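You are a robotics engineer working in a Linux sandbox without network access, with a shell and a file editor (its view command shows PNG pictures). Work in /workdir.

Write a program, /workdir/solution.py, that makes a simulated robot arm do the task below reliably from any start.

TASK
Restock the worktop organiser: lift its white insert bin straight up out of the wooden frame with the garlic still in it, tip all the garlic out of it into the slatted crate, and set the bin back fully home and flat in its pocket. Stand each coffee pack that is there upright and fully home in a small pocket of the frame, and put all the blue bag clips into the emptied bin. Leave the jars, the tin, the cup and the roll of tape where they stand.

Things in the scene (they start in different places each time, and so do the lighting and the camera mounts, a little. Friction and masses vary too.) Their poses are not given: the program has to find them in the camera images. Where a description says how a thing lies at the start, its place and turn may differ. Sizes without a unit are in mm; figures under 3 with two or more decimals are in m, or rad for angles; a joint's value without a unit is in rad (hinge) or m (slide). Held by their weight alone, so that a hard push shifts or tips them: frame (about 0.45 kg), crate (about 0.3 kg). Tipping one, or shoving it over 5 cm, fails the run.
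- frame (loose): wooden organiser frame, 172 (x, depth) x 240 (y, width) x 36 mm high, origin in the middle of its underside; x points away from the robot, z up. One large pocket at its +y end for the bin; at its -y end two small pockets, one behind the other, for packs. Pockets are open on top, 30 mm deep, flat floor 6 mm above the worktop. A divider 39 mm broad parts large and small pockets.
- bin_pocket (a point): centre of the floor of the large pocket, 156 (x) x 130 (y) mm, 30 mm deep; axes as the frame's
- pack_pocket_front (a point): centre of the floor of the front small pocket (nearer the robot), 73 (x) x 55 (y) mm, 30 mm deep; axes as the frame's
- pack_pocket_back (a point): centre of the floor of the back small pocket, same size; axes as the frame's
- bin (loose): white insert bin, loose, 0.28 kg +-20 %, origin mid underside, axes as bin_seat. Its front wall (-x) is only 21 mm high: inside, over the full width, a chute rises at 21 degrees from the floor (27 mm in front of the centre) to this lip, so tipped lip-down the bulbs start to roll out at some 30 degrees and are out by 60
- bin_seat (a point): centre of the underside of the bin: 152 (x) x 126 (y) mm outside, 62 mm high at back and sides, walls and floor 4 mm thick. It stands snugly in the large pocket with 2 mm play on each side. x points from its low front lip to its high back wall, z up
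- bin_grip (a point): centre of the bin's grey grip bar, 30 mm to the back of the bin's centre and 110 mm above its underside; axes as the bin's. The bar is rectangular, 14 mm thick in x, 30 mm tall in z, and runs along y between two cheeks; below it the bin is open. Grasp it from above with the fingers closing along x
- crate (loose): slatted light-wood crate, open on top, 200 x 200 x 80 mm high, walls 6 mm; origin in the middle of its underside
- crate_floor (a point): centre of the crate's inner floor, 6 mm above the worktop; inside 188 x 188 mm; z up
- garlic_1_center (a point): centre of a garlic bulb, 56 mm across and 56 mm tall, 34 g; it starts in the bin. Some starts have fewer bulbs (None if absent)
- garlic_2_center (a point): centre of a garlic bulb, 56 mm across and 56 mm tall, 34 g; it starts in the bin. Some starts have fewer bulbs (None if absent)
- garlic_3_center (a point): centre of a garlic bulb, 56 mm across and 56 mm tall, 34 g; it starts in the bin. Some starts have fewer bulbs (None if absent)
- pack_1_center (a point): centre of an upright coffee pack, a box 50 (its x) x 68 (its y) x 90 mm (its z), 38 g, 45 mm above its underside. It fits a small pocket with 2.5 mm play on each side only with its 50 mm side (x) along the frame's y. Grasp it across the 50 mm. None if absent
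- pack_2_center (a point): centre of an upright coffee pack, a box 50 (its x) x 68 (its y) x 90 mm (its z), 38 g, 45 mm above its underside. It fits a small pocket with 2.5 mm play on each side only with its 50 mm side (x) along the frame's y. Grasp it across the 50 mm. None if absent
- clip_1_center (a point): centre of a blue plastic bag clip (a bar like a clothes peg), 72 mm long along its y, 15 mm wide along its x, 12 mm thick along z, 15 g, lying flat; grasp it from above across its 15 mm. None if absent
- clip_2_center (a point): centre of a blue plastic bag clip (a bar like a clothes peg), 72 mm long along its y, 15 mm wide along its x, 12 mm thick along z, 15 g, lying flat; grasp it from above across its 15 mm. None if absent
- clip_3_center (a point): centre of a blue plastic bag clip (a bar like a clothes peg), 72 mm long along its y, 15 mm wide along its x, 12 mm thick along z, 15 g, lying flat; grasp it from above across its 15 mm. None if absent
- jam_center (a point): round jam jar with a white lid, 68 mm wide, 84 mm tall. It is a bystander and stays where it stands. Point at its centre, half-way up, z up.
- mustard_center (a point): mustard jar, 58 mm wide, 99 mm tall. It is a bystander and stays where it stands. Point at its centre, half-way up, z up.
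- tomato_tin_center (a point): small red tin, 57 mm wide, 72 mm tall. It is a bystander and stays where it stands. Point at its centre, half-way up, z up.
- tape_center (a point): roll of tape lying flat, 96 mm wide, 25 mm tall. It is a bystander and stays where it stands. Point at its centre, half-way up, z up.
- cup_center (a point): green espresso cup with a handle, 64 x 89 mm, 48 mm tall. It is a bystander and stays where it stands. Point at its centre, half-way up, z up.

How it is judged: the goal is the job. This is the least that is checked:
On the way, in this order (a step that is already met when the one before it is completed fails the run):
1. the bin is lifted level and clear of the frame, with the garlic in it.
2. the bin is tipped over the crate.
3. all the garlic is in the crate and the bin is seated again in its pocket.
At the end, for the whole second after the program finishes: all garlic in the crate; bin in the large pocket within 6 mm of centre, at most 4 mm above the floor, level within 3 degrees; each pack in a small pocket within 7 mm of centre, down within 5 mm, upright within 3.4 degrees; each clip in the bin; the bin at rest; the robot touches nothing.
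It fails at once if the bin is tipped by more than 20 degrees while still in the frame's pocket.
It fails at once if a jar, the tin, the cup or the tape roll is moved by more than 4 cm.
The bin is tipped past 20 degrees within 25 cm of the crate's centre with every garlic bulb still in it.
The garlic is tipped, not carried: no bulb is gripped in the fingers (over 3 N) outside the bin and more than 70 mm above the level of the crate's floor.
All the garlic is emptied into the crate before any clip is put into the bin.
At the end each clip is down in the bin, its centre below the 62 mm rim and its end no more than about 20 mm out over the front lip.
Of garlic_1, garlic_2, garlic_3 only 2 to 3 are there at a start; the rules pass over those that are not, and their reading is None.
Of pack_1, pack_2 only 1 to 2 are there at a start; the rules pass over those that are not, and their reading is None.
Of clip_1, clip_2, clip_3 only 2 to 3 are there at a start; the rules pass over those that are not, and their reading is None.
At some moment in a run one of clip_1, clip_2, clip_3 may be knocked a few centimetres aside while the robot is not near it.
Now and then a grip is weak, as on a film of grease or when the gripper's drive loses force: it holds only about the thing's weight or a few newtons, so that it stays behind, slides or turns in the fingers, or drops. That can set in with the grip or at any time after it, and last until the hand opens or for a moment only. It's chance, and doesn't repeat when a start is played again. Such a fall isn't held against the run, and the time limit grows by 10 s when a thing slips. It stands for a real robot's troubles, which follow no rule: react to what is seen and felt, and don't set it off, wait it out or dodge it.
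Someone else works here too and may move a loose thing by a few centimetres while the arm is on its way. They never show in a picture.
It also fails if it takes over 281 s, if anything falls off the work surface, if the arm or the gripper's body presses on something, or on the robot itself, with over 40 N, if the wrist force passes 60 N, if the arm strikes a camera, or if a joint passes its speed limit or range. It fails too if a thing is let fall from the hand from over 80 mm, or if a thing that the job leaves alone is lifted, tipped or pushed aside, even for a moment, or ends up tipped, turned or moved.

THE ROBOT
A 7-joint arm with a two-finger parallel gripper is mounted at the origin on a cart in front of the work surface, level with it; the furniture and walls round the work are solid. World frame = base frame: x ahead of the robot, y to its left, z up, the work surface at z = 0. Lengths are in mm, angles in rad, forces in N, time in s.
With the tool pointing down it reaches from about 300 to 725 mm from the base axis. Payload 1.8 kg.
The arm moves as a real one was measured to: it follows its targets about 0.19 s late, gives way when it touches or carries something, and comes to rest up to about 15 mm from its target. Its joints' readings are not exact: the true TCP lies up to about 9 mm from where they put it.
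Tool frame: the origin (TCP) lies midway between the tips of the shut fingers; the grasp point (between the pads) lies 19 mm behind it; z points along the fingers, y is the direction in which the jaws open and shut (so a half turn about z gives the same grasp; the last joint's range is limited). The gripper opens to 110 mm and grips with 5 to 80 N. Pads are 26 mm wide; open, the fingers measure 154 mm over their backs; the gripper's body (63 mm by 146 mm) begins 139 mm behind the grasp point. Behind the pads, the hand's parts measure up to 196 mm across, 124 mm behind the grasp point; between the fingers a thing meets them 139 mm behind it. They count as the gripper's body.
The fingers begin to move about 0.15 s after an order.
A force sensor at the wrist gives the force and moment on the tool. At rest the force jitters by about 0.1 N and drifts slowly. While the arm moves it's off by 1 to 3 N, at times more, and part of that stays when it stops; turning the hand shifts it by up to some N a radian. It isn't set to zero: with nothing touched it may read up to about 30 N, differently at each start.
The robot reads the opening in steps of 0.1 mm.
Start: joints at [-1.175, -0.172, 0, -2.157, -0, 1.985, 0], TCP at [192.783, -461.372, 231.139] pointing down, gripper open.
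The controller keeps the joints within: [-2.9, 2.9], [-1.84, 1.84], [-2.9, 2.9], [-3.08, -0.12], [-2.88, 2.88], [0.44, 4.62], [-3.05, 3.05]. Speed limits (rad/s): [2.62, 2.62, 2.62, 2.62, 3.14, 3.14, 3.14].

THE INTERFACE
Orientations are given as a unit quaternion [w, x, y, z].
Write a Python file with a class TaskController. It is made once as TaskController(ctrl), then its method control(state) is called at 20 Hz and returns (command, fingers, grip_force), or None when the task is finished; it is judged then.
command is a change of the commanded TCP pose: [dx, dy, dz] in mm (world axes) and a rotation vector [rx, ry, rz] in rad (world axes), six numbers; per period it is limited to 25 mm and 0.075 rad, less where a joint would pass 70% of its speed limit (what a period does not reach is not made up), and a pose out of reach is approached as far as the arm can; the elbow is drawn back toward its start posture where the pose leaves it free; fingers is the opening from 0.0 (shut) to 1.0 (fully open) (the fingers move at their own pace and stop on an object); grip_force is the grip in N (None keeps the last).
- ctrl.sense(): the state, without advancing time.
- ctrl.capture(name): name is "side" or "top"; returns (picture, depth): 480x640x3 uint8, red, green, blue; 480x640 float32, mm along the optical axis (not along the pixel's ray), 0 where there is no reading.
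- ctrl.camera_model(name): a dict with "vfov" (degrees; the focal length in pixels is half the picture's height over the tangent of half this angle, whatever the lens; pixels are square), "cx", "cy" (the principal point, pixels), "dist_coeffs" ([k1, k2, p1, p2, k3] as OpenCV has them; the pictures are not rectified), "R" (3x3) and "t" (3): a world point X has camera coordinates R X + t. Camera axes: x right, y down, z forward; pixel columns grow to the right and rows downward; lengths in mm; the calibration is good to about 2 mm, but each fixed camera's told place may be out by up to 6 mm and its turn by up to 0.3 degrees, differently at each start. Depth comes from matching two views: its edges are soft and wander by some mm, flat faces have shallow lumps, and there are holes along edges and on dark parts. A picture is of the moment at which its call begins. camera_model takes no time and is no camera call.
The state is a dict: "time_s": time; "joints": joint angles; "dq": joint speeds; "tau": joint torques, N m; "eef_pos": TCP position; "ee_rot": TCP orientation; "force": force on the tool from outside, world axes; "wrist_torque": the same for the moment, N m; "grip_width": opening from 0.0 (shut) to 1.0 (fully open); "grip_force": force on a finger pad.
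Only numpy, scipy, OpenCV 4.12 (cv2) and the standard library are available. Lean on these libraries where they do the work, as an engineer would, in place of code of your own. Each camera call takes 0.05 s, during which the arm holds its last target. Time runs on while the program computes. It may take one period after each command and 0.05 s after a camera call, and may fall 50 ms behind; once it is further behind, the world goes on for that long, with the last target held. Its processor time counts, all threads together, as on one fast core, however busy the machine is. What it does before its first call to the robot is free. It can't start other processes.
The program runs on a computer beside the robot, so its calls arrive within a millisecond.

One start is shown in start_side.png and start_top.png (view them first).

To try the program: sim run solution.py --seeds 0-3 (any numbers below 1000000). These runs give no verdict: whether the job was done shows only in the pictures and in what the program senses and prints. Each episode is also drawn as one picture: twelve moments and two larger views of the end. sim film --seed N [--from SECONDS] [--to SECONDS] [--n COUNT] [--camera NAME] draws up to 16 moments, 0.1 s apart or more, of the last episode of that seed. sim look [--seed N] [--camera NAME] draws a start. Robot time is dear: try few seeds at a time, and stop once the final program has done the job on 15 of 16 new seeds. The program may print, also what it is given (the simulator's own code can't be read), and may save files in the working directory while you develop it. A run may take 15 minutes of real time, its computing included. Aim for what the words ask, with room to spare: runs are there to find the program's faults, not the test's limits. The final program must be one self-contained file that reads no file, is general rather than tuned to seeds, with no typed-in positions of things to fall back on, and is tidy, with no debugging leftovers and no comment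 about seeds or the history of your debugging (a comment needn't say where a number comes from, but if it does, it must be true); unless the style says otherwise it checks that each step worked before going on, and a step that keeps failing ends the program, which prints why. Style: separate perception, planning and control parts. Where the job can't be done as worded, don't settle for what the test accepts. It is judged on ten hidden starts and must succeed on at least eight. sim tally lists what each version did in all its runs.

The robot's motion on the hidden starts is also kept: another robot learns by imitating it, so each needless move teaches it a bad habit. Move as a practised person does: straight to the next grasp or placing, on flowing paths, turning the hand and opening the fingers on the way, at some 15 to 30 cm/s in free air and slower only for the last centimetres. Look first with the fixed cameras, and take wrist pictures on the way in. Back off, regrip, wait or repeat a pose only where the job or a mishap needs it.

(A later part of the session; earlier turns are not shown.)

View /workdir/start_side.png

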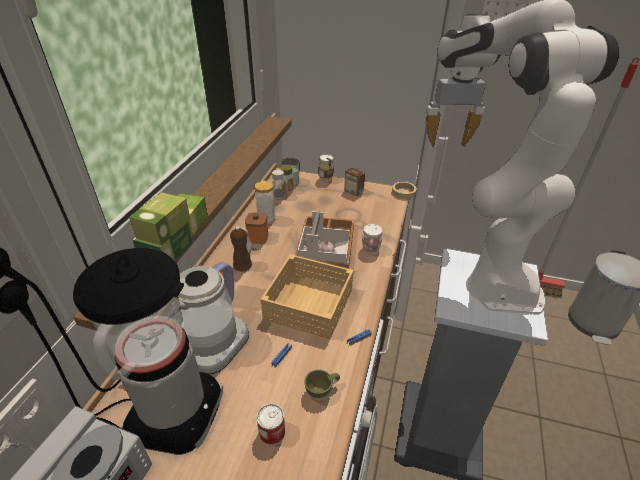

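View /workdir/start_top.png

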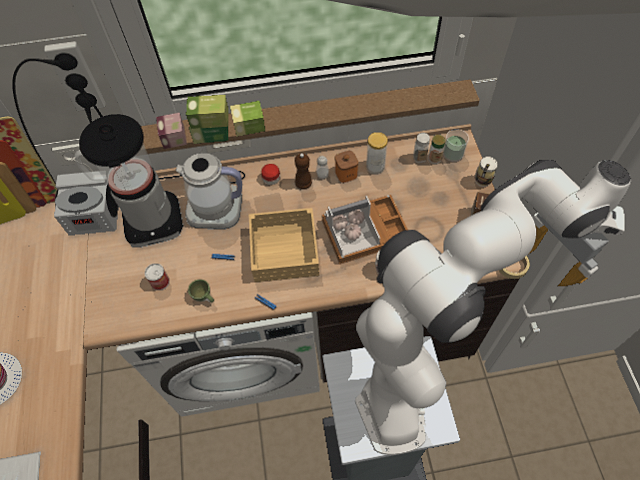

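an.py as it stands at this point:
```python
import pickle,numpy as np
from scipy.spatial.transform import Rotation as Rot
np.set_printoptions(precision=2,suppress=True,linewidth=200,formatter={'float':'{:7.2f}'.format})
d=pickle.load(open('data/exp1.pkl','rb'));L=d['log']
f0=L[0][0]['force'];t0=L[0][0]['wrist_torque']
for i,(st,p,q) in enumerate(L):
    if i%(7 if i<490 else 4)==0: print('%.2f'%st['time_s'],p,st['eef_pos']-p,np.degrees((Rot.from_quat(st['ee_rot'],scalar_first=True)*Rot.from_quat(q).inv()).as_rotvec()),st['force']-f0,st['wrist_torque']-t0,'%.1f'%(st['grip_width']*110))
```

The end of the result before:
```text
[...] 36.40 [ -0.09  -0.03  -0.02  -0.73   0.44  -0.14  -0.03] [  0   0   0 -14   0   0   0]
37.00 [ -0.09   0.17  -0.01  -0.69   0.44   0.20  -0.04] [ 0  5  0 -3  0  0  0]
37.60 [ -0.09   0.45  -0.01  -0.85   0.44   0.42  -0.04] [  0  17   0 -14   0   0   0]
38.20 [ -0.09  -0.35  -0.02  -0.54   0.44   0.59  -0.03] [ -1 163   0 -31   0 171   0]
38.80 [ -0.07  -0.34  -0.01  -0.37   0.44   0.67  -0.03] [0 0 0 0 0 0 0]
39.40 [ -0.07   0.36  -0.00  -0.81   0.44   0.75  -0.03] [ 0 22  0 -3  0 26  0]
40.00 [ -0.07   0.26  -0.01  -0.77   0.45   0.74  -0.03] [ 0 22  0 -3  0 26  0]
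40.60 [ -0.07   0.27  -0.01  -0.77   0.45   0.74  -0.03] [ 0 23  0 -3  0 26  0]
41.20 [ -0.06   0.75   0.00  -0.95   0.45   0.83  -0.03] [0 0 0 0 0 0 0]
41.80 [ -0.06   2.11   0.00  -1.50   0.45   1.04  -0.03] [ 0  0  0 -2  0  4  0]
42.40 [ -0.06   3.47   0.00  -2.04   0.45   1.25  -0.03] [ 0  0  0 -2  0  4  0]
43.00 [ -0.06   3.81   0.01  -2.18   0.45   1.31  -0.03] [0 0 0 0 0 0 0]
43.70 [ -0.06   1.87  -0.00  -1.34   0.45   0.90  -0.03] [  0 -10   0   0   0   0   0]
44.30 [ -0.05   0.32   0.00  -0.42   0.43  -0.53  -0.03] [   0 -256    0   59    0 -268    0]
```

```bash
mkdir -p /workdir/src; cd /workdir/src; cat > 1_geometry.py <<'E'
"""Restock the worktop organiser: tip the garlic into the crate, put the clips
into the emptied bin and stand the coffee packs in their pockets.

Parts: geometry (kinematics and shapes), perception, planning, control, task.
Lengths are in mm, angles in rad, forces in N. A pose is a 4x4 matrix.
"""
from collections import deque, namedtuple

import cv2
import numpy as np
from scipy import ndimage
from scipy.spatial import ConvexHull, cKDTree
from scipy.spatial.transform import Rotation

cv2.setNumThreads(1)


class Failure(Exception):
    """A step cannot be completed; the message says why."""


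# =============================================================================
# Geometry
# =============================================================================

UP = np.array([0.0, 0.0, 1.0])
FULL_OPENING = 110.0
TOOL_LENGTH = 348.3
# Modified Denavit-Hartenberg rows: a, d, sin(alpha).
LINKS = [(0, 333, 0), (0, 0, -1), (0, 316, 1), (82.5, 0, 1), (-82.5, 384, -1), (0, 0, 1), (88, 0, 1)]
JOINT_RANGE = np.array([[-2.9, 2.9], [-1.84, 1.84], [-2.9, 2.9], [-3.08, -0.12],
                        [-2.88, 2.88], [0.44, 4.62], [-3.05, 3.05]])


def make_pose(position=(0, 0, 0), yaw=0.0, pitch=0.0, roll=0.0):
    pose = np.eye(4)
    pose[:3, :3] = Rotation.from_euler("ZYX", [yaw, pitch, roll]).as_matrix()
    pose[:3, 3] = position
    return pose


def inverse(pose):
    return np.linalg.inv(pose)


def apply(pose, points):
    return np.asarray(points) @ pose[:3, :3].T + pose[:3, 3]


def displaced(pose, twist):
    """The pose shifted by twist[:3] and turned in place by twist[3:], in world axes."""
    result = pose.copy()
    result[:3, 3] += twist[:3]
    result[:3, :3] = Rotation.from_rotvec(twist[3:]).as_matrix() @ pose[:3, :3]
    return result


def twist_between(start, end):
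    turn = Rotation.from_matrix(end[:3, :3] @ start[:3, :3].T).as_rotvec()
    return np.r_[end[:3, 3] - start[:3, 3], turn]


def raised(pose, height):
    return displaced(pose, np.array([0, 0, height, 0, 0, 0.0]))


def yaw_of(pose):
    return np.arctan2(pose[1, 0] - pose[0, 1], pose[0, 0] + pose[1, 1])


def tilt_of(pose):
    return np.arccos(np.clip(pose[2, 2], -1, 1))


def wrap(angle, period=2 * np.pi):
    return (angle + period / 2) % period - period / 2


def unit(vectors):
    return vectors / (np.linalg.norm(vectors, axis=-1, keepdims=True) + 1e-9)


def kinematics(joints):
    """The TCP pose, its Jacobian and the joints' origins."""
    pose, axes, origins = np.eye(4), [], []
    for (a, d, sa), angle in zip(LINKS, joints):
        ca, c, s = 1 - abs(sa), np.cos(angle), np.sin(angle)
        pose = pose @ np.array([[c, -s, 0, a], [s * ca, c * ca, -sa, -d * sa],
                                [s * sa, c * sa, ca, d * ca], [0, 0, 0, 1]])
        axes.append(pose[:3, 2])
        origins.append(pose[:3, 3])
    axes, origins = np.array(axes), np.array(origins)
    pose[:3, 3] += TOOL_LENGTH * pose[:3, 2]
    return pose, np.vstack([np.cross(axes, pose[:3, 3] - origins).T, axes.T]), origins


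def box(xs, ys, zs):
    return np.array([(x, y, z) for x in xs for y in ys for z in zs], float)


# The flank is a dark face that the edge bounds: its outward normal, and the way from the edge into it.
Edge = namedtuple("Edge", "start end flank_normal into_flank", defaults=[(0, 0, 0), (0, 0, 0)])


def wall_edges(xs, ys, zs, hollow=False):
    """The edges round the four dark upright faces of a block, or of a pocket."""
    corners = np.array([(xs[0], ys[0], 0), (xs[1], ys[0], 0), (xs[1], ys[1], 0), (xs[0], ys[1], 0)], float)
    low, high = zs[0] * UP, zs[1] * UP
    edges = []
    for a, b in zip(corners, np.roll(corners, -1, axis=0)):
        normal = np.cross(unit(b - a), UP) * (-1 if hollow else 1)
        edges += [Edge(a + high, b + high, normal, -UP), Edge(a + low, b + low, normal, UP)]
        if not hollow:
            edges.append(Edge(a + low, a + high))
    return edges


def chain(*points):
    return [Edge(a, b) for a, b in zip(points, points[1:])]


class Shape:
    """A rigid thing as sampled edges to fit, and convex solids that hide what is behind them."""

    def __init__(self, edges, solids, spacing, dark=False):
        start, end, normal, into = (np.array(column, float) for column in zip(*edges))
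        counts = np.maximum(np.linalg.norm(end - start, axis=1) // spacing, 2).astype(int)
        self.edge = np.repeat(np.arange(len(edges)), counts)
        share = np.concatenate([np.linspace(0, 1, n + 2)[1:-1] for n in counts])[:, None]
        self.points = start[self.edge] + share * (end - start)[self.edge]
        self.tangents = unit(end - start)[self.edge]
        self.flank_normals, self.into_flanks = normal[self.edge], into[self.edge]
        self.corners = np.vstack(solids)
        self.solids = [np.unique(ConvexHull(s).equations.round(5), axis=0) for s in solids]
        self.dark = dark

    def hides(self, points, eye, margin):
        """Which points the solids, grown by the margin, hide from the eye (all in the shape's axes)."""
        hidden = np.zeros(len(points), bool)
        for planes in self.solids:
            outside = planes[:, :3] @ points.T + planes[:, 3:] - margin
            rate = planes[:, :3] @ (eye - points).T + 1e-9
            crossing = -outside / rate
            hidden |= np.where(rate < 0, crossing, 0).max(0) < np.where(rate > 0, crossing, 1).min(0)
        return hidden

    def distance(self, points):
        """About how far the points lie outside the solids (negative inside)."""
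        return np.min([(planes[:, :3] @ points.T + planes[:, 3:]).max(0) for planes in self.solids], axis=0)


FRAME_HEIGHT, POCKET_FLOOR, POCKET_DEPTH = 36.0, 6.0, 30.0
BIN_POCKET = make_pose((0, 47, POCKET_FLOOR))
PACK_POCKETS = [make_pose((x, -84.5, POCKET_FLOOR)) for x in (41.5, -41.5)]
BIN_BAR = np.array([30.0, 0.0, 110.0])
BIN_TOE = np.array([-76.0, 0.0, 0.0])
BAR_THICKNESS, PACK_WIDTH, PACK_HEIGHT, CLIP_WIDTH, CRATE_HEIGHT = 14.0, 50.0, 90.0, 15.0, 80.0


def frame_shape():
    full, pocket = (0, FRAME_HEIGHT), (POCKET_FLOOR, FRAME_HEIGHT)
    edges = wall_edges((-86, 86), (-120, 120), full) + wall_edges((-78, 78), (-18, 112), pocket, True)
    for xs in (-78, -5), (5, 78):
        edges += wall_edges(xs, (-112, -57), pocket, True)
    solids = [box((-86, 86), ys, full) for ys in ((-120, -112), (-57, -18), (112, 120))]
    solids += [box(xs, (-120, 120), full) for xs in ((-86, -78), (78, 86))]
    return Shape(edges, solids + [box((-5, 5), (-112, -57), full)], 7)


def bin_shape():
    edges = wall_edges((23, 37), (-59, 59), (95, 125)) + chain((74, -59, 62), (74, 59, 62))
    edges += chain((-76, -63, 0), (76, -63, 0), (76, 63, 0), (-76, 63, 0), (-76, -63, 0))
    edges += [Edge((-76, -59, 21), (-76, 59, 21), (-1, 0, 0), -UP), Edge((72, -59, 4), (72, 59, 4), (-1, 0, 0), UP)]
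    solids = [box((23, 37), (-59, 59), (95, 125)), box((72, 76), (-63, 63), (0, 62)),
              box((-76, 76), (-63, 63), (0, 4)),
              np.vstack([box((-76,), (-63, 63), (0, 21)), box((-27,), (-63, 63), (0, 4))])]
    for s in -1, 1:
        for y, normal in (63 * s, (0, s, 0)), (59 * s, (0, -s, 0)):
            edges += [Edge((x0, y, z), (x1, y, z), normal, -UP) for x0, x1, z in ((-76, 14, 62), (14, 46, 130))]
        edges += [Edge((-27, 59 * s, 4), (72, 59 * s, 4), (0, -s, 0), UP),
                  Edge((-72, 59 * s, 21), (-27, 59 * s, 4), (0, -s, 0), UP)]
        edges += [Edge((x, 63 * s, 0), (x, 63 * s, 62)) for x in (-76, 76)]
        edges += [Edge((x, 63 * s, 62), (x, 63 * s, 130)) for x in (14, 46)]
        solids += [box((-76, 76), (59 * s, 63 * s), (0, 62)), box((14, 46), (59 * s, 63 * s), (62, 130))]
    return Shape(edges, solids, 7)


def crate_shape():
    full, walls = (0, CRATE_HEIGHT), ((-100, -94), (94, 100))
    edges = wall_edges((-100, 100), (-100, 100), full) + wall_edges((-94, 94), (-94, 94), (6, CRATE_HEIGHT), True)
    return Shape(edges, [box(w, (-100, 100), full) for w in walls] + [box((-100, 100), w, full) for w in walls], 10)


def pack_shape():
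    size = (-25, 25), (-34, 34), (0, PACK_HEIGHT)
    return Shape(wall_edges(*size), [box(*size)], 4, dark=True)


def hand_shape(opening):
    edges = chain((-25, -73, -158), (25, -73, -158), (25, 73, -158), (-25, 73, -158), (-25, -73, -158))
    solids = [box((-25, 25), (-73, 73), (-230, -158))]
    for s in -1, 1:
        pad, tip, back = (s * (opening / 2 + thickness) for thickness in (0, 3, 36))
        edges += chain((-25, 73 * s, -158), (-25, 73 * s, -230), (25, 73 * s, -230), (25, 73 * s, -158))
        for side in -1, 1:
            edges += [Edge((7 * side, pad, 0), (13 * side, pad, -110)), Edge((7 * side, tip, 0), (12 * side, back, -80))]
        solids.append(np.vstack([box((-7, 7), (pad, tip), (0,)), box((-12, 12), (back,), (-80,)),
                                 box((-13, 13), (pad, back), (-110,))]))
        solids.append(box((-17, 17), (pad, pad + 43 * s), (-158, -110)))
    return Shape(edges, solids, 6)


FRAME, BIN, CRATE, PACK = frame_shape(), bin_shape(), crate_shape(), pack_shape()


E
cat > 2_vision.py <<'E'
# =============================================================================
# Perception: cameras, edge fitting and self-calibration
# =============================================================================

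class Camera:
    """A fixed camera whose told place and turn are corrected as the run goes on."""

    def __init__(self, name, index, model):
        self.name, self.index = name, index
        self.focal = 240 / np.tan(np.radians(model["vfov"]) / 2)
        self.principal = np.array([model["cx"], model["cy"]])
        self.distortion = np.asarray(model["dist_coeffs"], float)
        self.matrix = np.array([[self.focal, 0, model["cx"]], [0, self.focal, model["cy"]], [0, 0, 1]])
        self.told_pose = inverse(np.vstack([np.c_[model["R"], model["t"]], [0, 0, 0, 1]]))
        pixels = np.dstack(np.meshgrid(np.arange(640.0), np.arange(480.0)))
        flat = cv2.undistortPoints(pixels.reshape(-1, 1, 2), self.matrix, self.distortion)
        self.rays = np.dstack([flat.reshape(480, 640, 2), np.ones((480, 640))]).astype(np.float32)
        self.correct(np.zeros(6))

    def correct(self, twist):
        self.pose = displaced(self.told_pose, twist)
        self.eye = self.pose[:3, 3]

    def project(self, points):
        """The pixels and depths of world points."""
        local = (points - self.eye) @ self.pose[:3, :3]
        flat = local[:, :2] / local[:, 2:]
        r2 = (flat ** 2).sum(1, keepdims=True)
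        k1, k2, _, _, k3 = self.distortion
        return flat * (1 + r2 * (k1 + r2 * (k2 + r2 * k3))) * self.focal + self.principal, local[:, 2]

    def onto_level(self, rows, columns, height):
        """Where the pixels' rays meet a level plane."""
        rays = self.rays[rows, columns] @ self.pose[:3, :3].T
        return self.eye + rays * (height - self.eye[2]) / rays[:, 2:]


class View:
    """One picture with its depth, and the state of the robot when it was taken."""

    def __init__(self, camera, picture, depth, joints, opening):
        self.camera, self.depth, self.joints = camera, depth, np.array(joints)
        self.colour = picture.astype(np.float32)
        self.hsv = cv2.cvtColor(picture, cv2.COLOR_RGB2HSV)
        self.hand_shape = hand_shape(opening)
        self.smooth_depth = cv2.medianBlur(depth, 3)
        self.nearest = cv2.erode(np.where(self.smooth_depth > 0, self.smooth_depth, np.float32(1e4)), None)

    def unblocked(self, points, slack):
        """Which world points are in the picture with nothing measured well in front of them."""
        pixels, depths = self.camera.project(points)
        inside = np.all((pixels > 3) & (pixels < (636, 476)), axis=1)
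        u, v = np.clip(pixels.round().astype(int), 0, (639, 479)).T
        return inside & (self.nearest[v, u] > depths - slack)

    def cloud(self, low, high):
        """The measured points within a world box, without those smeared across edges, and their colours."""
        pixels, _ = self.camera.project(box(*zip(low, high)))
        (u0, v0), (u1, v1) = np.clip([pixels.min(0), pixels.max(0) + 1], 0, (640, 480)).astype(int)
        window = np.s_[v0:v1, u0:u1]
        depth = self.smooth_depth[window]
        sound = (depth > 0) & (depth - self.nearest[window] < 18)
        points = apply(self.camera.pose, self.camera.rays[window][sound] * depth[sound, None])
        inside = np.all((points > low) & (points < high), axis=1)
        return points[inside], self.hsv[window][sound][inside].astype(int)


# Linear measurements: moving a point by d explains gradient . d of its residual.
Rows = namedtuple("Rows", "camera points gradients residuals weights")


def twist_jacobian(points, gradients, centre):
    return np.hstack([gradients, np.cross(points - centre, gradients)])


class EdgeScan:
    """How sharply a picture changes across the visible edges of a posed shape."""
    STEP = 0.5

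    def __init__(self, view, shape, pose, screens, reach):
        self.camera = camera = view.camera
        turn, eye = pose[:3, :3].T, apply(inverse(pose), camera.eye)
        points = apply(pose, shape.points)
        seen = np.flatnonzero(~shape.hides(shape.points, eye, -0.2) & view.unblocked(points, 45 + 3 * reach))
        for screen, screen_pose in screens:
            back = inverse(screen_pose)
            seen = seen[~screen.hides(apply(back, points[seen]), apply(back, camera.eye), 1.5)]
        sight = unit(eye - shape.points[seen])
        across = unit(np.cross(shape.tangents[seen], sight))
        if shape.dark:
            behind, ahead = (shape.hides(shape.points[seen] + s * across - 300 * sight, eye, 0) for s in (-1, 1))
            polarity = behind.astype(float) - ahead
            seen, across, polarity = (a[polarity != 0] for a in (seen, across, polarity))
        else:
            facing = (shape.flank_normals[seen] * sight).sum(1) > 0.12
            polarity = -np.sign((shape.into_flanks[seen] * across).sum(1)) * facing
        self.points, self.edge = points[seen], shape.edge[seen]
        self.offsets = np.arange(-round(reach / self.STEP), round(reach / self.STEP) + 1) * self.STEP
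        pixels, depths = camera.project(self.points)
        along = unit(camera.project(self.points + shape.tangents[seen] @ turn)[0] - pixels)
        normals = along[:, ::-1] * (1, -1)
        scale = ((camera.project(self.points + across @ turn)[0] - pixels) * normals).sum(1, keepdims=True)
        self.gradients = across @ turn * np.abs(scale)
        self.strength = self._profiles(view.colour, pixels, normals * np.sign(scale), polarity)

    def _profiles(self, colour, pixels, normals, polarity):
        if not len(pixels):
            return np.zeros((0, len(self.offsets)))
        stations = np.r_[self.offsets[0] - self.STEP, self.offsets, self.offsets[-1] + self.STEP]
        grid = (pixels[:, None] + stations[:, None] * normals[:, None]).astype(np.float32)
        samples = cv2.remap(colour, grid, None, cv2.INTER_LINEAR, borderMode=cv2.BORDER_REPLICATE)
        change = samples[:, 2:] - samples[:, :-2]
        strength = np.linalg.norm(change, axis=2) * (change.sum(2) * polarity[:, None] >= 0)
        return ndimage.convolve1d(strength, [0.25, 0.5, 0.25], axis=1)

    def votes(self, centre, twists):
        """How well the edges would lie on those in the picture after each of the twists."""
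        shifts = twist_jacobian(self.points, self.gradients, centre) @ twists.T
        columns = np.clip((shifts - self.offsets[0]) / self.STEP + 0.5, 0, len(self.offsets) - 1).astype(np.intp)
        return np.take_along_axis(self.strength / (self.strength + 30), columns, axis=1).sum(0)

    def rows(self):
        """The offset in pixels from each sample to the edge in the picture, where there is one."""
        s = self.strength
        peaks = (s[:, 1:-1] >= s[:, :-2]) & (s[:, 1:-1] > s[:, 2:]) & (s[:, 1:-1] > 10)
        merit = peaks * s[:, 1:-1] * np.exp(-0.5 * self.offsets[1:-1] ** 2)
        i = np.flatnonzero(peaks.any(1))
        j = merit[i].argmax(1) + 1
        before, peak, after = s[i, j - 1], s[i, j], s[i, j + 1]
        residuals = self.offsets[j] + self.STEP * (after - before) / (2 * (2 * peak - before - after))
        # Samples on one edge share part of their error, so a long edge must not count as many.
        weights = 1 / (0.4 ** 2 + np.bincount(self.edge[i])[self.edge[i]] * 0.2 ** 2)
        return Rows(self.camera, self.points[i], self.gradients[i], residuals, weights * peak / (peak + 15))


def robust_solve(jacobian, residuals, weights, prior_information, prior_pull):
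    """Least squares that discounts outliers. Gives the solution and its information matrix."""
    solution = np.zeros(jacobian.shape[1])
    for scale in 2.0, 1.0, 0.6, 0.6:
        trust = weights / (1 + ((residuals - jacobian @ solution) / scale) ** 2) ** 2
        information = jacobian.T @ (jacobian * trust[:, None]) + prior_information
        solution = np.linalg.solve(information, jacobian.T @ (trust * residuals) + prior_pull)
    return solution, information


def twist_grid(*ranges):
    """All combinations along the six axes; each range is (half width, count)."""
    axes = [np.linspace(-half, half, count) for half, count in ranges]
    return np.stack(np.meshgrid(*axes), -1).reshape(-1, 6)


def own_axes(pose):
    """Turns twists in the pose's axes into world axes."""
    return np.kron(np.eye(2), pose[:3, :3])


FIXED = (0, 1)
ON_WORKTOP = np.array([8, 8, 1e-3, 1e-6, 1e-6, 0.1])
Fit = namedtuple("Fit", "pose matched visible")


def search_pose(sights, shape, pose, twists):
    """The best of the twists (in the shape's axes), and its score. A sight is a view with its screens."""
    travel = np.abs(twists[:, :3]).max() * 1.4 + np.abs(twists[:, 3:]).max() * np.abs(shape.points).max()
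    twists = twists @ own_axes(pose).T
    scans = [EdgeScan(view, shape, pose, screens, travel / 2.7 + 1) for view, screens in sights]
    votes = sum(scan.votes(pose[:3, 3], twists) for scan in scans) - 1e-3 * np.abs(twists).sum(1)
    return displaced(pose, twists[votes.argmax()]), votes.max() / (sum(len(s.points) for s in scans) + 10)


def refine_pose(sights, shape, pose, freedom, prior=None):
    """Fit a nearly right pose to a part of a pixel; freedom is its spread about the prior, in its own axes."""
    prior = pose if prior is None else prior
    stiffness = own_axes(prior) @ np.diag(1 / np.square(freedom)) @ own_axes(prior).T
    for reach in 2.5, 2.0:
        scans = [EdgeScan(view, shape, pose, screens, reach) for view, screens in sights]
        points, gradients, residuals, weights = map(np.concatenate, zip(*(scan.rows()[1:] for scan in scans)))
        jacobian = twist_jacobian(points, gradients, pose[:3, 3])
        twist, _ = robust_solve(jacobian, residuals, weights, stiffness, stiffness @ twist_between(pose, prior))
        pose = displaced(pose, twist)
    return Fit(pose, int((np.abs(residuals - jacobian @ twist) < 0.7).sum()), sum(len(s.points) for s in scans))


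class Calibration:
    """A running estimate of the errors in both cameras' poses and in the seven joint readings."""
    CAMERA_SPREAD = [3.5] * 3 + [0.003] * 3
    JOINT_SPREAD = [0.005] * 7

    def __init__(self, cameras):
        self.cameras = cameras
        self.errors = np.zeros(19)
        self.information = np.diag(1 / np.square(self.CAMERA_SPREAD * 2 + self.JOINT_SPREAD))

    def true_joints(self, joints):
        return joints + self.errors[12:]

    def hand_pose(self, joints):
        return kinematics(self.true_joints(joints))[0]

    def absorb(self, row_sets, pose, freedom, joints=None):
        """Learn from measurements of a thing whose pose has the given freedom; with joints, it is the hand."""
        blocks = []
        for rows in row_sets:
            block = np.zeros((len(rows.points), 25))
            block[:, 19:] = twist_jacobian(rows.points, rows.gradients, pose[:3, 3])
            if rows.camera is not None:
                first = 6 * rows.camera.index
                block[:, first:first + 6] = -twist_jacobian(rows.points, rows.gradients, rows.camera.eye)
            if joints is not None:
                block[:, 12:19] = block[:, 19:] @ kinematics(joints)[1]
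            blocks.append(block)
        prior = np.diag(np.r_[np.zeros(19), 1 / np.square(freedom)])
        prior[:19, :19] = self.information
        step, information = robust_solve(np.vstack(blocks), np.concatenate([r.residuals for r in row_sets]),
                                         np.concatenate([r.weights for r in row_sets]), prior, 0)
        self.information = np.linalg.inv(np.linalg.inv(information)[:19, :19])
        self.errors += step[:19]
        for camera in self.cameras:
            camera.correct(self.errors[6 * camera.index:6 * camera.index + 6])


E
cd ..; cat > dev.py <<'E'
import pickle,glob,time
for f in sorted(glob.glob('/workdir/src/*.py')): exec(compile(open(f).read(),f,'exec'))
np.set_printoptions(precision=2,suppress=True,linewidth=200)
def overlay(view,items,centre,r=55,s=8):
    (u,v),=view.camera.project(np.array([centre],float))[0].astype(int)
    u=min(max(u,r),640-r);v=min(max(v,r),480-r)
    im=cv2.resize(np.clip(view.colour[v-r:v+r,u-r:u+r,::-1]*1.15,0,255).astype(np.uint8),None,fx=s,fy=s,interpolation=cv2.INTER_CUBIC)
    for shape,pose in items:
        k=~shape.hides(shape.points,apply(inverse(pose),view.camera.eye),-.2)
        for p in view.camera.project(apply(pose,shape.points[k]))[0]:
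            cv2.circle(im,tuple(((p-[u-r,v-r]+.5)*s-.5).round().astype(int).tolist()),2 if s>5 else 1,(0,255,0),-1)
    return im
def mosaic(t,n,name):
    t=list(t)
    while len(t)%n: t.append(t[0]*0)
    cv2.imwrite(name,np.vstack([np.hstack(t[i:i+n]) for i in range(0,len(t),n)]))
E
cat > t1.py <<'E'
from dev import *
d=pickle.load(open('data/exp1.pkl','rb'))
cams=[Camera(n,i,d['m'][n]) for i,n in enumerate(('side','top'))]
V=[[View(c,*s[c.name],s['st']['joints'],s['st']['grip_width']*110) for c in cams] for s in d['shots']]
t=[]
for v in V[0]:
    p,sc=search_pose([(v,[])],FRAME,make_pose((575,165,0),-.17),twist_grid((30,21),(30,21),FIXED,FIXED,FIXED,(.1,9)))
    t0=time.time();f=refine_pose([(v,[(BIN,p@BIN_POCKET)])],FRAME,p,ON_WORKTOP);print(time.time()-t0,f.pose[:3,3],yaw_of(f.pose),f[1:],sc)
    t.append(overlay(v,[(FRAME,f.pose),(BIN,f.pose@BIN_POCKET)],f.pose[:3,3]+[0,0,50],50,9))
for i in(1,3,5,8):
    v=V[i][0];p=kinematics(v.joints)[0]
    p2,sc=search_pose([(v,[])],v.hand_shape,p,twist_grid((14,11),(14,11),(14,11),FIXED,FIXED,FIXED))
    f=refine_pose([(v,[])],v.hand_shape,p2,[5,5,5,.005,.005,.005],p);print(twist_between(p,f.pose),f[1:])
    t.append(overlay(v,[(v.hand_shape,f.pose)],apply(p,[0,0,-120]),50,9))
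mosaic(t[:2],2,'a.png');mosaic(t[2:],2,'b.png')
E
python3 t1.py
```

View /workdir/a.png

View /workdir/b.png

```text
0.0047757625579833984 [556.78 199.02  -0.  ] -0.14219796423737602 (73, 231) 0.26368661067952537
0.004434108734130859 [607.98 182.74  -0.  ] -0.17240959971764275 (225, 321) 0.49929265513136967
[ 2.86  4.02 -8.8   0.   -0.    0.  ] (129, 180)
[ -0.77   5.34 -11.97  -0.     0.    -0.  ] (126, 166)
[-4.51  5.33 -9.07  0.   -0.   -0.  ] (97, 159)
[-1.91  1.3  -3.55  0.   -0.    0.  ] (71, 150)
```

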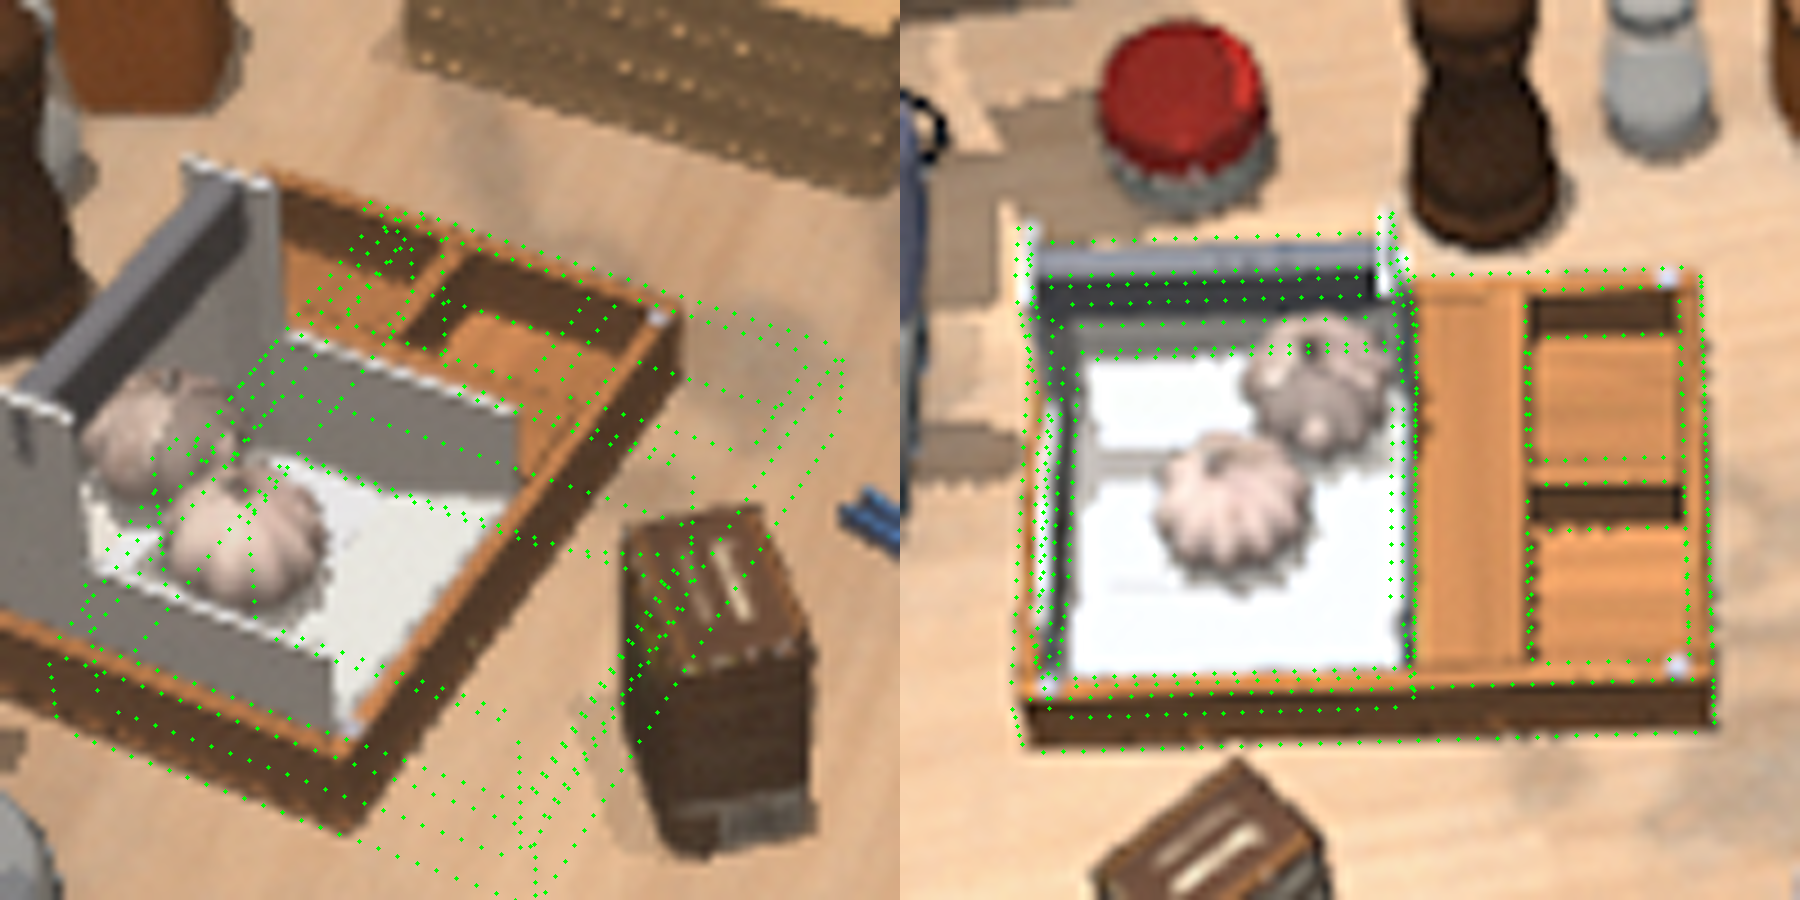

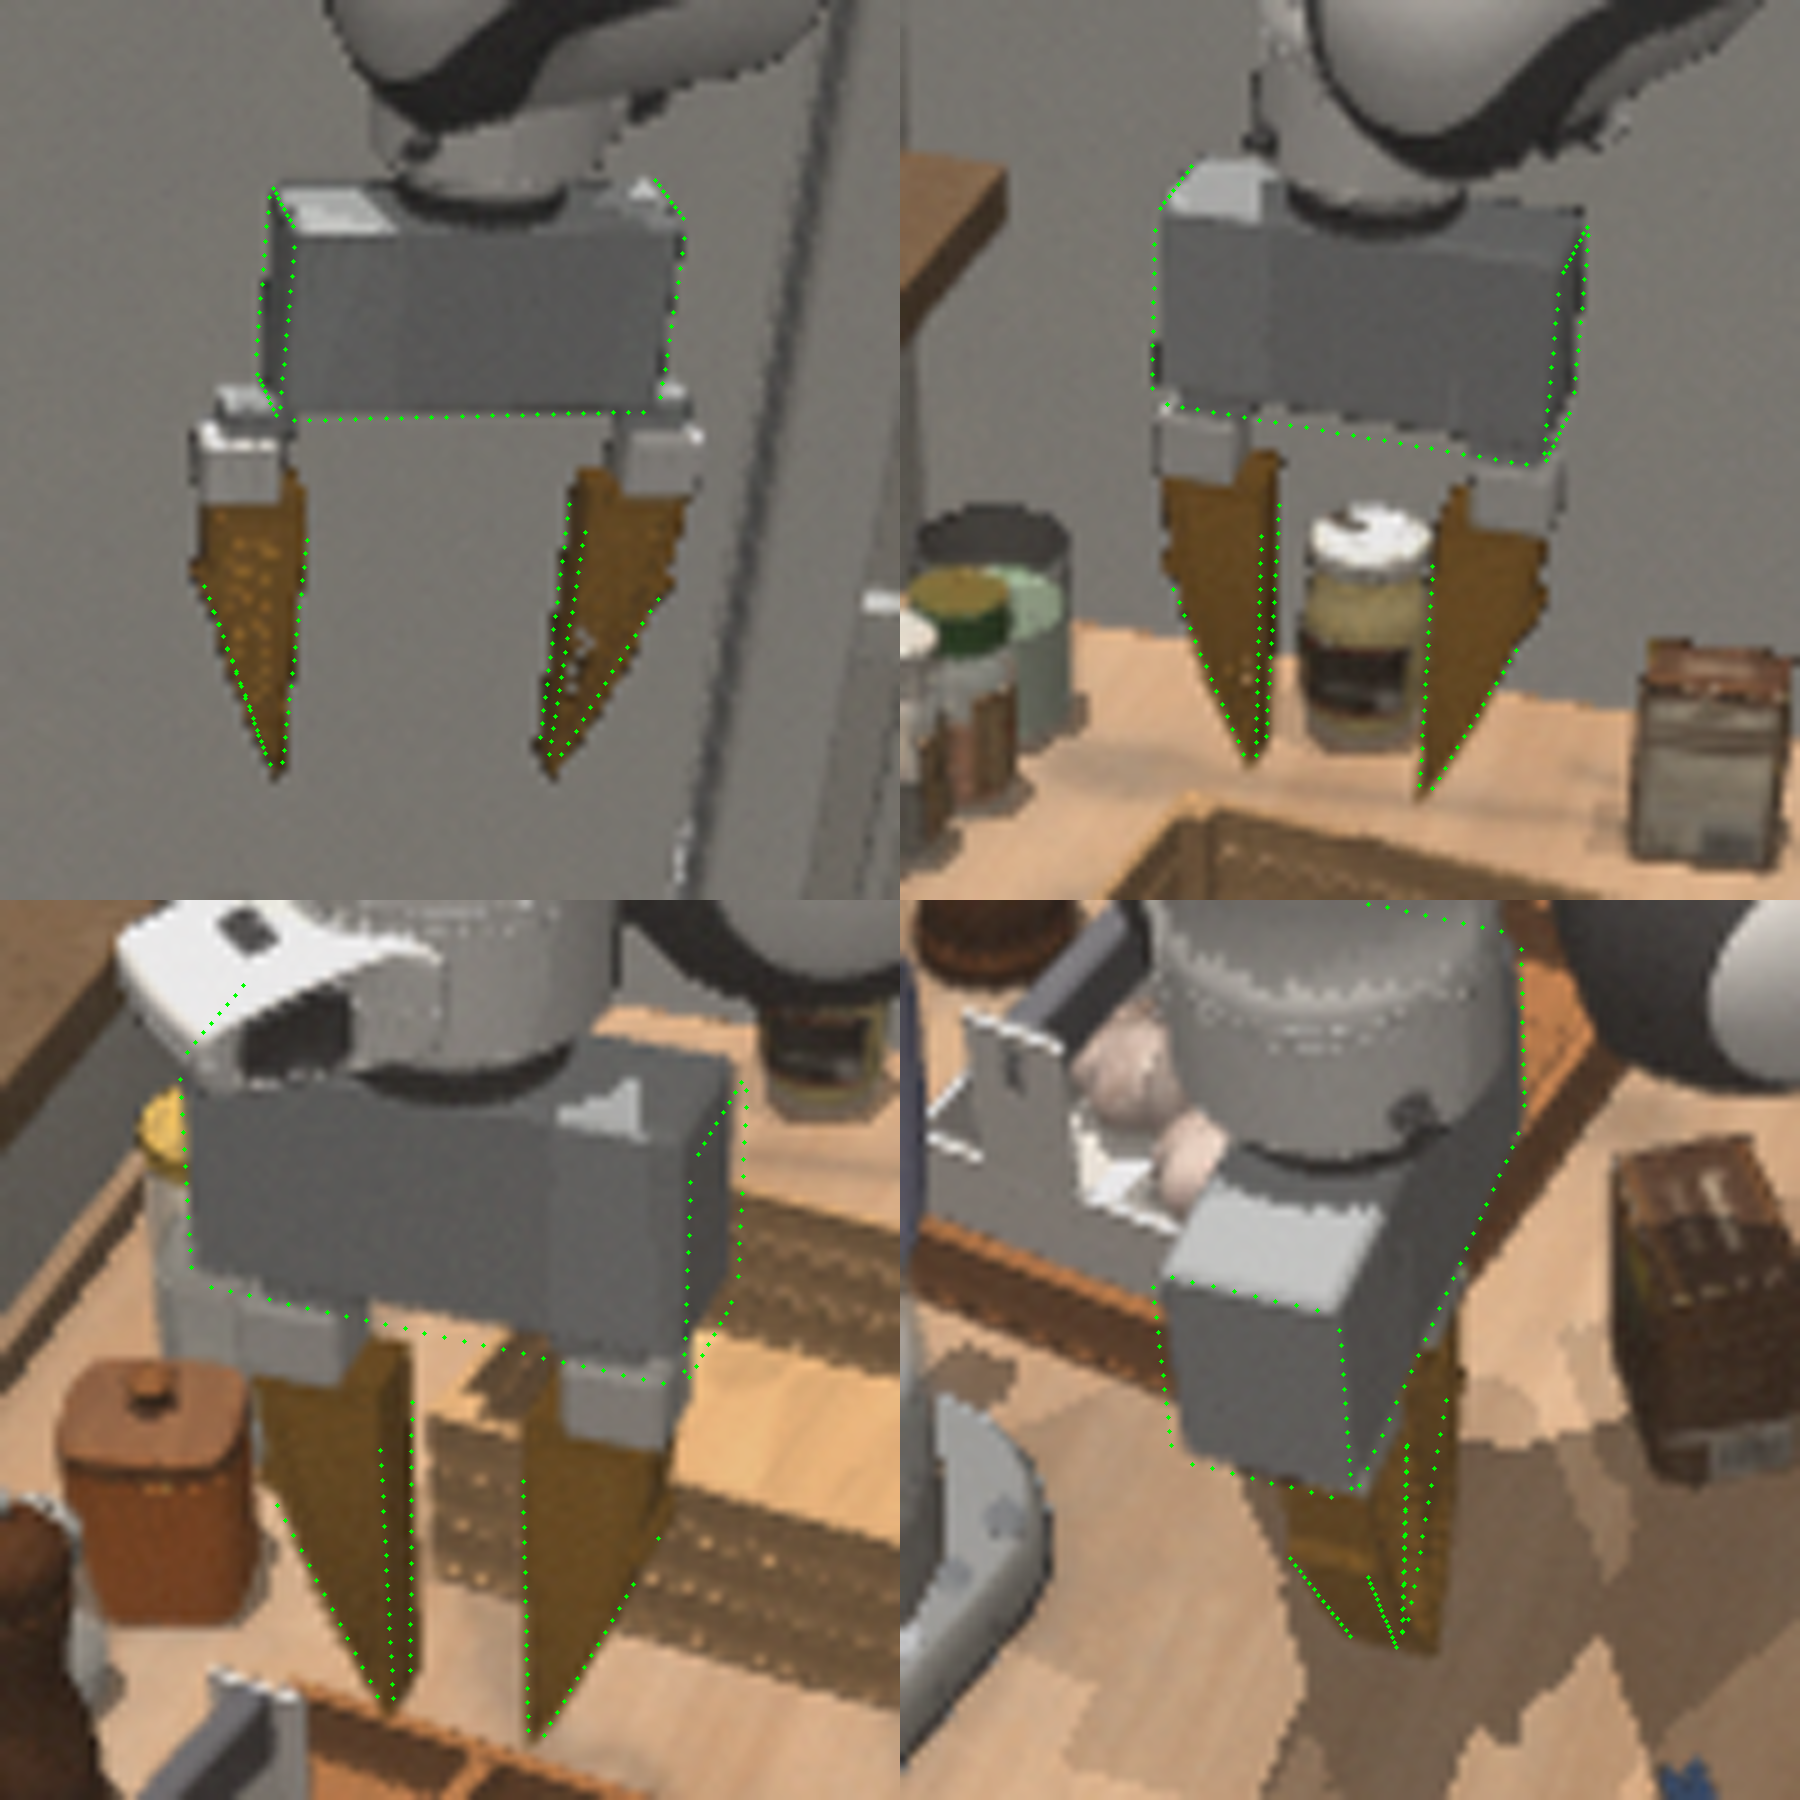

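```bash
cd /workdir/src; cat > 5_control.py <<'E'
# =============================================================================
# Control
# =============================================================================

PERIOD = 0.05
TURN_SPEED = 1.0


def to_coordinates(pose):
    """Position and Euler angles, the yaw on the branch that the last joint can reach."""
    yaw, pitch, roll = Rotation.from_matrix(pose[:3, :3]).as_euler("ZYX")
    azimuth = np.arctan2(pose[1, 3], pose[0, 3])
    return np.r_[pose[:3, 3], azimuth + wrap(yaw - azimuth), pitch, roll % (2 * np.pi)]


def from_coordinates(coordinates):
    return make_pose(coordinates[:3], *coordinates[3:])


class Trajectory:
    """A sum of straight strokes whose speed ramps overlap, so that corners are rounded."""
    RAMP = 0.5

    def __init__(self, pose):
        self.time = 0.0
        self.restart(pose)

    def restart(self, pose):
        self.origin = self.goal = to_coordinates(pose)
        self.strokes, self.end = [], self.time

    def _add(self, start, pose, speed, turn_speed):
        change = to_coordinates(pose) - self.goal
        duration = max(np.linalg.norm(change[:3]) / speed, np.linalg.norm(change[3:]) / turn_speed, 1e-3)
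        self.strokes.append((start, duration, change))
        self.goal = self.goal + change
        self.end = max(self.end, start + duration)

    def append(self, pose, speed, turn_speed=TURN_SPEED):
        """Go on to the pose after the strokes so far."""
        self._add(max(self.end, self.time), pose, speed, turn_speed)

    def amend(self, pose):
        """Bend the path, starting now, so that it ends at the pose."""
        self._add(self.time, pose, 150, TURN_SPEED)

    def remaining(self):
        """Time until the last stroke begins to brake."""
        return self.end - self.time

    def _ramped(self, time):
        share = min(max(time / self.RAMP, 0), 1)
        return self.RAMP * share ** 3 * (1 - share / 2) + max(time - self.RAMP, 0)

    def pose(self, ahead):
        time = self.time + ahead
        while self.strokes and sum(self.strokes[0][:2]) < self.time - 3 * self.RAMP:
            self.origin = self.origin + self.strokes.pop(0)[2]
        return from_coordinates(self.origin + sum(
            change * (self._ramped(time - start) - self._ramped(time - start - duration)) / duration
            for start, duration, change in self.strokes))


class Arm:
    """Makes the calibrated TCP follow a trajectory in spite of the arm's softness and joint friction."""
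    LAG = 0.2
    # Fitted to logged motion, in N, m and rad.
    JOINT_STIFFNESS = np.diag([40, 30, 50, 25, 35, 25, 10.0])
    FLANGE_STIFFNESS = np.diag([175.0] * 3 + [8.4] * 3)
    FRICTION_BIAS = np.array([0.25, -0.39, 0.17, -0.23, -0.02, -0.07, 0.0])
    FRICTION = np.array([0.38, 0.73, 0.22, 0.58, 0.60, 0.62, 0.24])
    FLANGE_TO_TCP = 0.2413

    def __init__(self, state, calibration):
        self.calibration = calibration
        self.commanded = kinematics(state["joints"])[0]
        self.path = Trajectory(self.commanded)
        self.lean = -self.FRICTION_BIAS / self.FRICTION
        self.integral, self.proportional, self.reading_error = np.zeros((3, 6))
        self.opening, self.squeeze, self.load = FULL_OPENING, 40.0, 0.0
        self.yielding = False
        self.wrenches = deque(maxlen=20)
        self.clock = state["time_s"]
        self.sense(state)

    def sense(self, state):
        self.joints = np.array(state["joints"])
        self.pose, self.jacobian, _ = kinematics(self.calibration.true_joints(self.joints))
        self.speed = np.linalg.norm(self.jacobian[:3] @ state["dq"])
        self.width, self.pad_force = state["grip_width"] * FULL_OPENING, state["grip_force"]
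        self.wrenches.append(np.r_[state["force"], state["wrist_torque"]])

    def wrench(self, samples):
        return np.mean(list(self.wrenches)[-samples:], axis=0)

    @property
    def goal(self):
        return from_coordinates(self.path.goal)

    def halt(self):
        """Give up the path and hold the present pose."""
        self.path.restart(self.pose)

    def _friction_offset(self, reference, dt):
        """The offset of the target that brings each joint to the verge of moving the way it should."""
        need = np.linalg.pinv(self.jacobian) @ twist_between(self.pose, reference)
        if self.yielding:
            self.lean *= 0.7
        else:
            self.lean = np.clip(self.lean + 9 * dt * np.clip(need / 0.0025, -1, 1), -1, 1)
        at_tcp = self.jacobian * np.repeat([1e-3, 1], 3)[:, None]
        at_flange = at_tcp.copy()
        at_flange[:3] -= np.cross(at_tcp[3:].T, self.FLANGE_TO_TCP * self.pose[:3, 2]).T
        stiffness = self.JOINT_STIFFNESS + at_flange.T @ self.FLANGE_STIFFNESS @ at_flange
        torque = self.FRICTION_BIAS + self.FRICTION * self.lean + at_tcp[2] * self.load
        return self.jacobian @ np.linalg.solve(stiffness, torque)

    def command(self, now):
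        """This period's output to the robot."""
        dt, self.clock = min(max(now - self.clock, PERIOD), 2 * PERIOD), now
        error = twist_between(self.pose, self.path.pose(PERIOD - self.LAG))
        self.path.time += dt
        reference = self.path.pose(0)
        limit = np.repeat([3, 0.012], 3)
        pace = np.abs(twist_between(self.path.pose(-self.LAG), reference) / limit).max()
        error = np.clip(error, -limit, limit) * (not self.yielding)
        self.integral += dt * (1.6 * error / (1 + (pace / 5) ** 2) - min(pace / 10, 1) * self.integral)
        self.integral = np.clip(self.integral, -2 * limit, 2 * limit)
        self.proportional += 0.5 * (0.6 * error - self.proportional)
        self.reading_error += 0.3 * (self.jacobian @ self.calibration.errors[12:] - self.reading_error)
        offset = self._friction_offset(reference, dt) + self.integral + self.proportional - self.reading_error
        step = twist_between(self.commanded, displaced(reference, offset))
        step /= max(1, np.linalg.norm(step[:3]) / 24.5, np.linalg.norm(step[3:]) / 0.073,
                    np.abs(np.linalg.pinv(self.jacobian) @ step).max() / 0.085)
        self.commanded = displaced(self.commanded, step)
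        return step, self.opening / FULL_OPENING, self.squeeze


E
cd ..; cat > exp2_tail.py <<'E'
import pickle
class TaskController:
    def __init__(s, ctrl):
        s.c=ctrl; s.g=None; s.log=[]; s.shots=[];s.touch=[]
    def control(s, st):
        if s.g is None:
            s.a=Arm(st,Calibration([])); s.g=s.run()
        s.a.sense(st)
        try: next(s.g)
        except StopIteration:
            m={n:s.c.camera_model(n) for n in('top','side')}
            pickle.dump(dict(log=s.log,shots=s.shots,m=m,touch=s.touch),open('/workdir/data/exp2_%d.pkl'%(m['top']['t'][0]*100),'wb')); return None
        s.log.append((st,s.a.path.pose(-.15),s.a.commanded))
        return s.a.command(s.c.sense()['time_s'])
    def shot(s,n):
        s.shots.append((n,s.c.sense(),s.c.capture(n)))
    def run(s):
        a=s.a
        s.shot('top');s.shot('side')
        for p,y,f in [((400,-380,240),-1.2,100),((420,-200,240),0.4,50),((600,-250,240),-0.3,50),((560,-150,240),-1.57,14),((560,0,240),0,50),((580,200,240),1.57,40),((380,100,240),2.2,75),((420,300,200),0.7,20),((500,200,220),-.5,75)]:
            a.opening=f
            P=make_pose(p,y,0,np.pi)
            a.path.append(P,250);a.path.append(raised(P,-70),120)
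            while a.path.remaining()>.8: yield
            s.shot('side')
            while a.path.remaining()>0: yield
            out=[]
            for k in range(30):
                yield
                if k in(9,13,17,21,29):
                    e=twist_between(a.pose,a.goal);out.append('%5.1f %5.1f %5.1f r%.2f'%(*e[:3],np.degrees(np.linalg.norm(e[3:]))))
            print(' | '.join(out))
            s.shot('top');yield;s.shot('side')
            a.path.append(P,200)
E
cat src/[125]*.py exp2_tail.py > exp2.py; sim run exp2.py --seeds 8-10
```

```text
seed 8: ran (35.4 s, 0.05 s of it while the program computed)
  peaks (forces smoothed over 0.04 s; joint_speed as a share of its limit): {'wrist_N': 2.04, 'joint_speed': 0.43}; upsets: ['crate was moved 16 mm at 9.3 s', 'clip_3 knocked at 16.1 s']
  printed:
      2.0  -0.7   3.7 r0.47 |  -3.5  -4.3   1.6 r0.50 |  -2.3  -0.8  -3.4 r0.45 |   2.6   3.2  -2.7 r0.44 |  -3.6  -4.6   1.6 r0.45
     -0.2  -1.3   4.3 r0.51 |  -1.5  -2.7   3.3 r0.27 |  -0.1   1.9  -2.2 r0.38 |   1.7   1.6  -2.1 r0.21 |  -1.8  -2.2   1.0 r0.07
      0.7   0.6   1.6 r0.35 |   0.1  -0.7   0.8 r0.19 |  -0.6  -0.6  -2.4 r0.21 |   1.4   1.1  -0.9 r0.15 |  -1.0  -0.8   0.9 r0.11
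      0.6   0.4   5.7 r0.48 |  -0.3   0.6   3.5 r0.19 |  -0.3   0.7  -2.4 r0.26 |   1.6   0.2  -2.2 r0.11 |  -0.7   0.4   1.6 r0.11
      0.4   0.5   4.8 r0.45 |  -0.8  -5.4   1.8 r0.33 |  -1.1  -1.5  -3.1 r0.37 |   1.6   4.0  -1.3 r0.22 |  -0.7  -4.7   0.1 r0.32
      1.6  -0.3   3.9 r0.44 |   1.2  -4.6   0.4 r0.27 |  -1.7   1.1  -2.9 r0.48 |  -1.3   4.4  -1.5 r0.25 |   1.7  -3.8   1.1 r0.30
      0.4  -0.4   4.4 r0.61 |  -0.4  -0.6   4.9 r0.50 |  -0.8  -0.4  -0.5 r0.23 |   0.7   0.1  -2.3 r0.31 |  -0.1  -0.0   1.5 r0.09
      1.4   1.8   3.3 r0.43 |   2.0  -2.0   3.0 r0.20 |  -1.4  -1.8  -2.0 r0.42 |  -3.9   2.3  -3.8 r0.46 |   4.0  -3.2   2.9 r0.47
      1.9  -0.4   3.2 r0.43 |   0.5  -1.1   2.2 r0.11 |  -0.9  -1.5  -2.2 r0.38 |  -0.2   0.1  -2.5 r0.21 |   0.4   1.0   1.2 r0.20
seed 9: ran (35.35 s)
  peaks (forces smoothed over 0.04 s; joint_speed as a share of its limit): {'wrist_N': 2.07, 'joint_speed': 0.43}; upsets: ['crate was moved 22 mm at 21.4 s']
  printed:
      2.1  -0.6   3.7 r0.47 |  -3.5  -4.3   1.6 r0.50 |  -2.3  -0.8  -3.4 r0.46 |   2.7   3.2  -2.7 r0.44 |  -3.6  -4.7   1.6 r0.45
     -0.2  -1.3   4.3 r0.51 |  -1.5  -2.7   3.3 r0.27 |  -0.1   1.9  -2.2 r0.38 |   1.7   1.6  -2.2 r0.21 |  -1.8  -2.2   1.0 r0.06
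      0.7   0.6   1.6 r0.35 |   0.1  -0.8   0.8 r0.19 |  -0.6  -0.6  -2.4 r0.21 |   1.5   1.0  -0.9 r0.15 |  -1.0  -0.8   0.9 r0.11
      0.6   0.4   5.8 r0.48 |  -0.3   0.6   3.5 r0.19 |  -0.3   0.7  -2.4 r0.26 |   1.6   0.2  -2.3 r0.11 |  -0.6   0.4   1.6 r0.11
      0.4   0.5   4.8 r0.45 |  -0.8  -5.4   1.8 r0.33 |  -1.1  -1.5  -3.1 r0.37 |   1.6   4.1  -1.3 r0.22 |  -0.7  -4.7   0.1 r0.32
      1.6  -0.3   3.9 r0.43 |   1.2  -4.6   0.4 r0.27 |  -1.7   1.1  -2.9 r0.48 |  -1.3   4.4  -1.5 r0.25 |   1.7  -3.8   1.1 r0.30
      0.4  -0.4   4.4 r0.61 |  -0.4  -0.6   4.9 r0.50 |  -0.8  -0.4  -0.5 r0.23 |   0.7   0.2  -2.3 r0.31 |  -0.1  -0.0   1.5 r0.09
      1.4   1.7   3.3 r0.43 |   2.0  -2.0   3.0 r0.20 |  -1.4  -1.8  -2.0 r0.42 |  -3.9   2.4  -3.8 r0.46 |   3.9  -3.2   2.9 r0.47
      1.9  -0.4   3.2 r0.43 |   0.5  -1.1   2.2 r0.11 |  -0.9  -1.5  -2.2 r0.38 |  -0.3   0.0  -2.5 r0.22 |   0.4   1.0   1.3 r0.20
seed 10: ran (35.49 s, 0.14 s of it while the program computed)
  peaks (forces smoothed over 0.04 s; joint_speed as a share of its limit): {'wrist_N': 2.06, 'joint_speed': 0.43}; upsets: ['clip_2 knocked at 16.8 s']
  printed:
      2.0  -0.7   3.7 r0.47 |  -3.5  -4.3   1.6 r0.50 |  -2.3  -0.8  -3.4 r0.46 |   2.7   3.2  -2.7 r0.44 |  -3.6  -4.6   1.6 r0.45
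     -0.2  -1.3   4.2 r0.51 |  -1.5  -2.6   3.3 r0.27 |  -0.1   1.9  -2.2 r0.38 |   1.7   1.5  -2.1 r0.21 |  -1.9  -2.2   1.0 r0.07
      0.7   0.6   1.6 r0.35 |   0.1  -0.8   0.8 r0.19 |  -0.7  -0.6  -2.4 r0.21 |   1.5   1.0  -0.9 r0.15 |  -1.0  -0.8   0.9 r0.12
      0.6   0.4   5.8 r0.48 |  -0.3   0.6   3.5 r0.19 |  -0.3   0.7  -2.4 r0.26 |   1.6   0.2  -2.2 r0.11 |  -0.7   0.4   1.6 r0.11
      0.4   0.5   4.8 r0.45 |  -0.8  -5.4   1.8 r0.33 |  -1.1  -1.5  -3.1 r0.37 |   1.6   4.1  -1.3 r0.22 |  -0.8  -4.7   0.1 r0.32
      1.6  -0.3   3.9 r0.44 |   1.2  -4.6   0.4 r0.27 |  -1.7   1.1  -2.9 r0.48 |  -1.3   4.4  -1.5 r0.25 |   1.7  -3.8   1.1 r0.30
      0.4  -0.4   4.4 r0.61 |  -0.4  -0.6   4.9 r0.50 |  -0.8  -0.4  -0.5 r0.23 |   0.7   0.1  -2.3 r0.31 |  -0.1  -0.0   1.5 r0.09
      1.4   1.8   3.3 r0.43 |   2.0  -2.0   3.0 r0.20 |  -1.4  -1.9  -2.0 r0.42 |  -3.9   2.4  -3.8 r0.46 |   3.9  -3.2   2.9 r0.47
      1.9  -0.4   3.2 r0.43 |   0.5  -1.1   2.2 r0.11 |  -0.9  -1.5  -2.2 r0.38 |  -0.2   0.0  -2.5 r0.22 |   0.4   1.0   1.3 r0.20
seed 8 drawn, picture: /workdir/pics/film_12_8.png
seed 9 drawn, picture: /workdir/pics/film_12_9.png
seed 10 drawn, picture: /workdir/pics/film_12_10.png
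3 run
```

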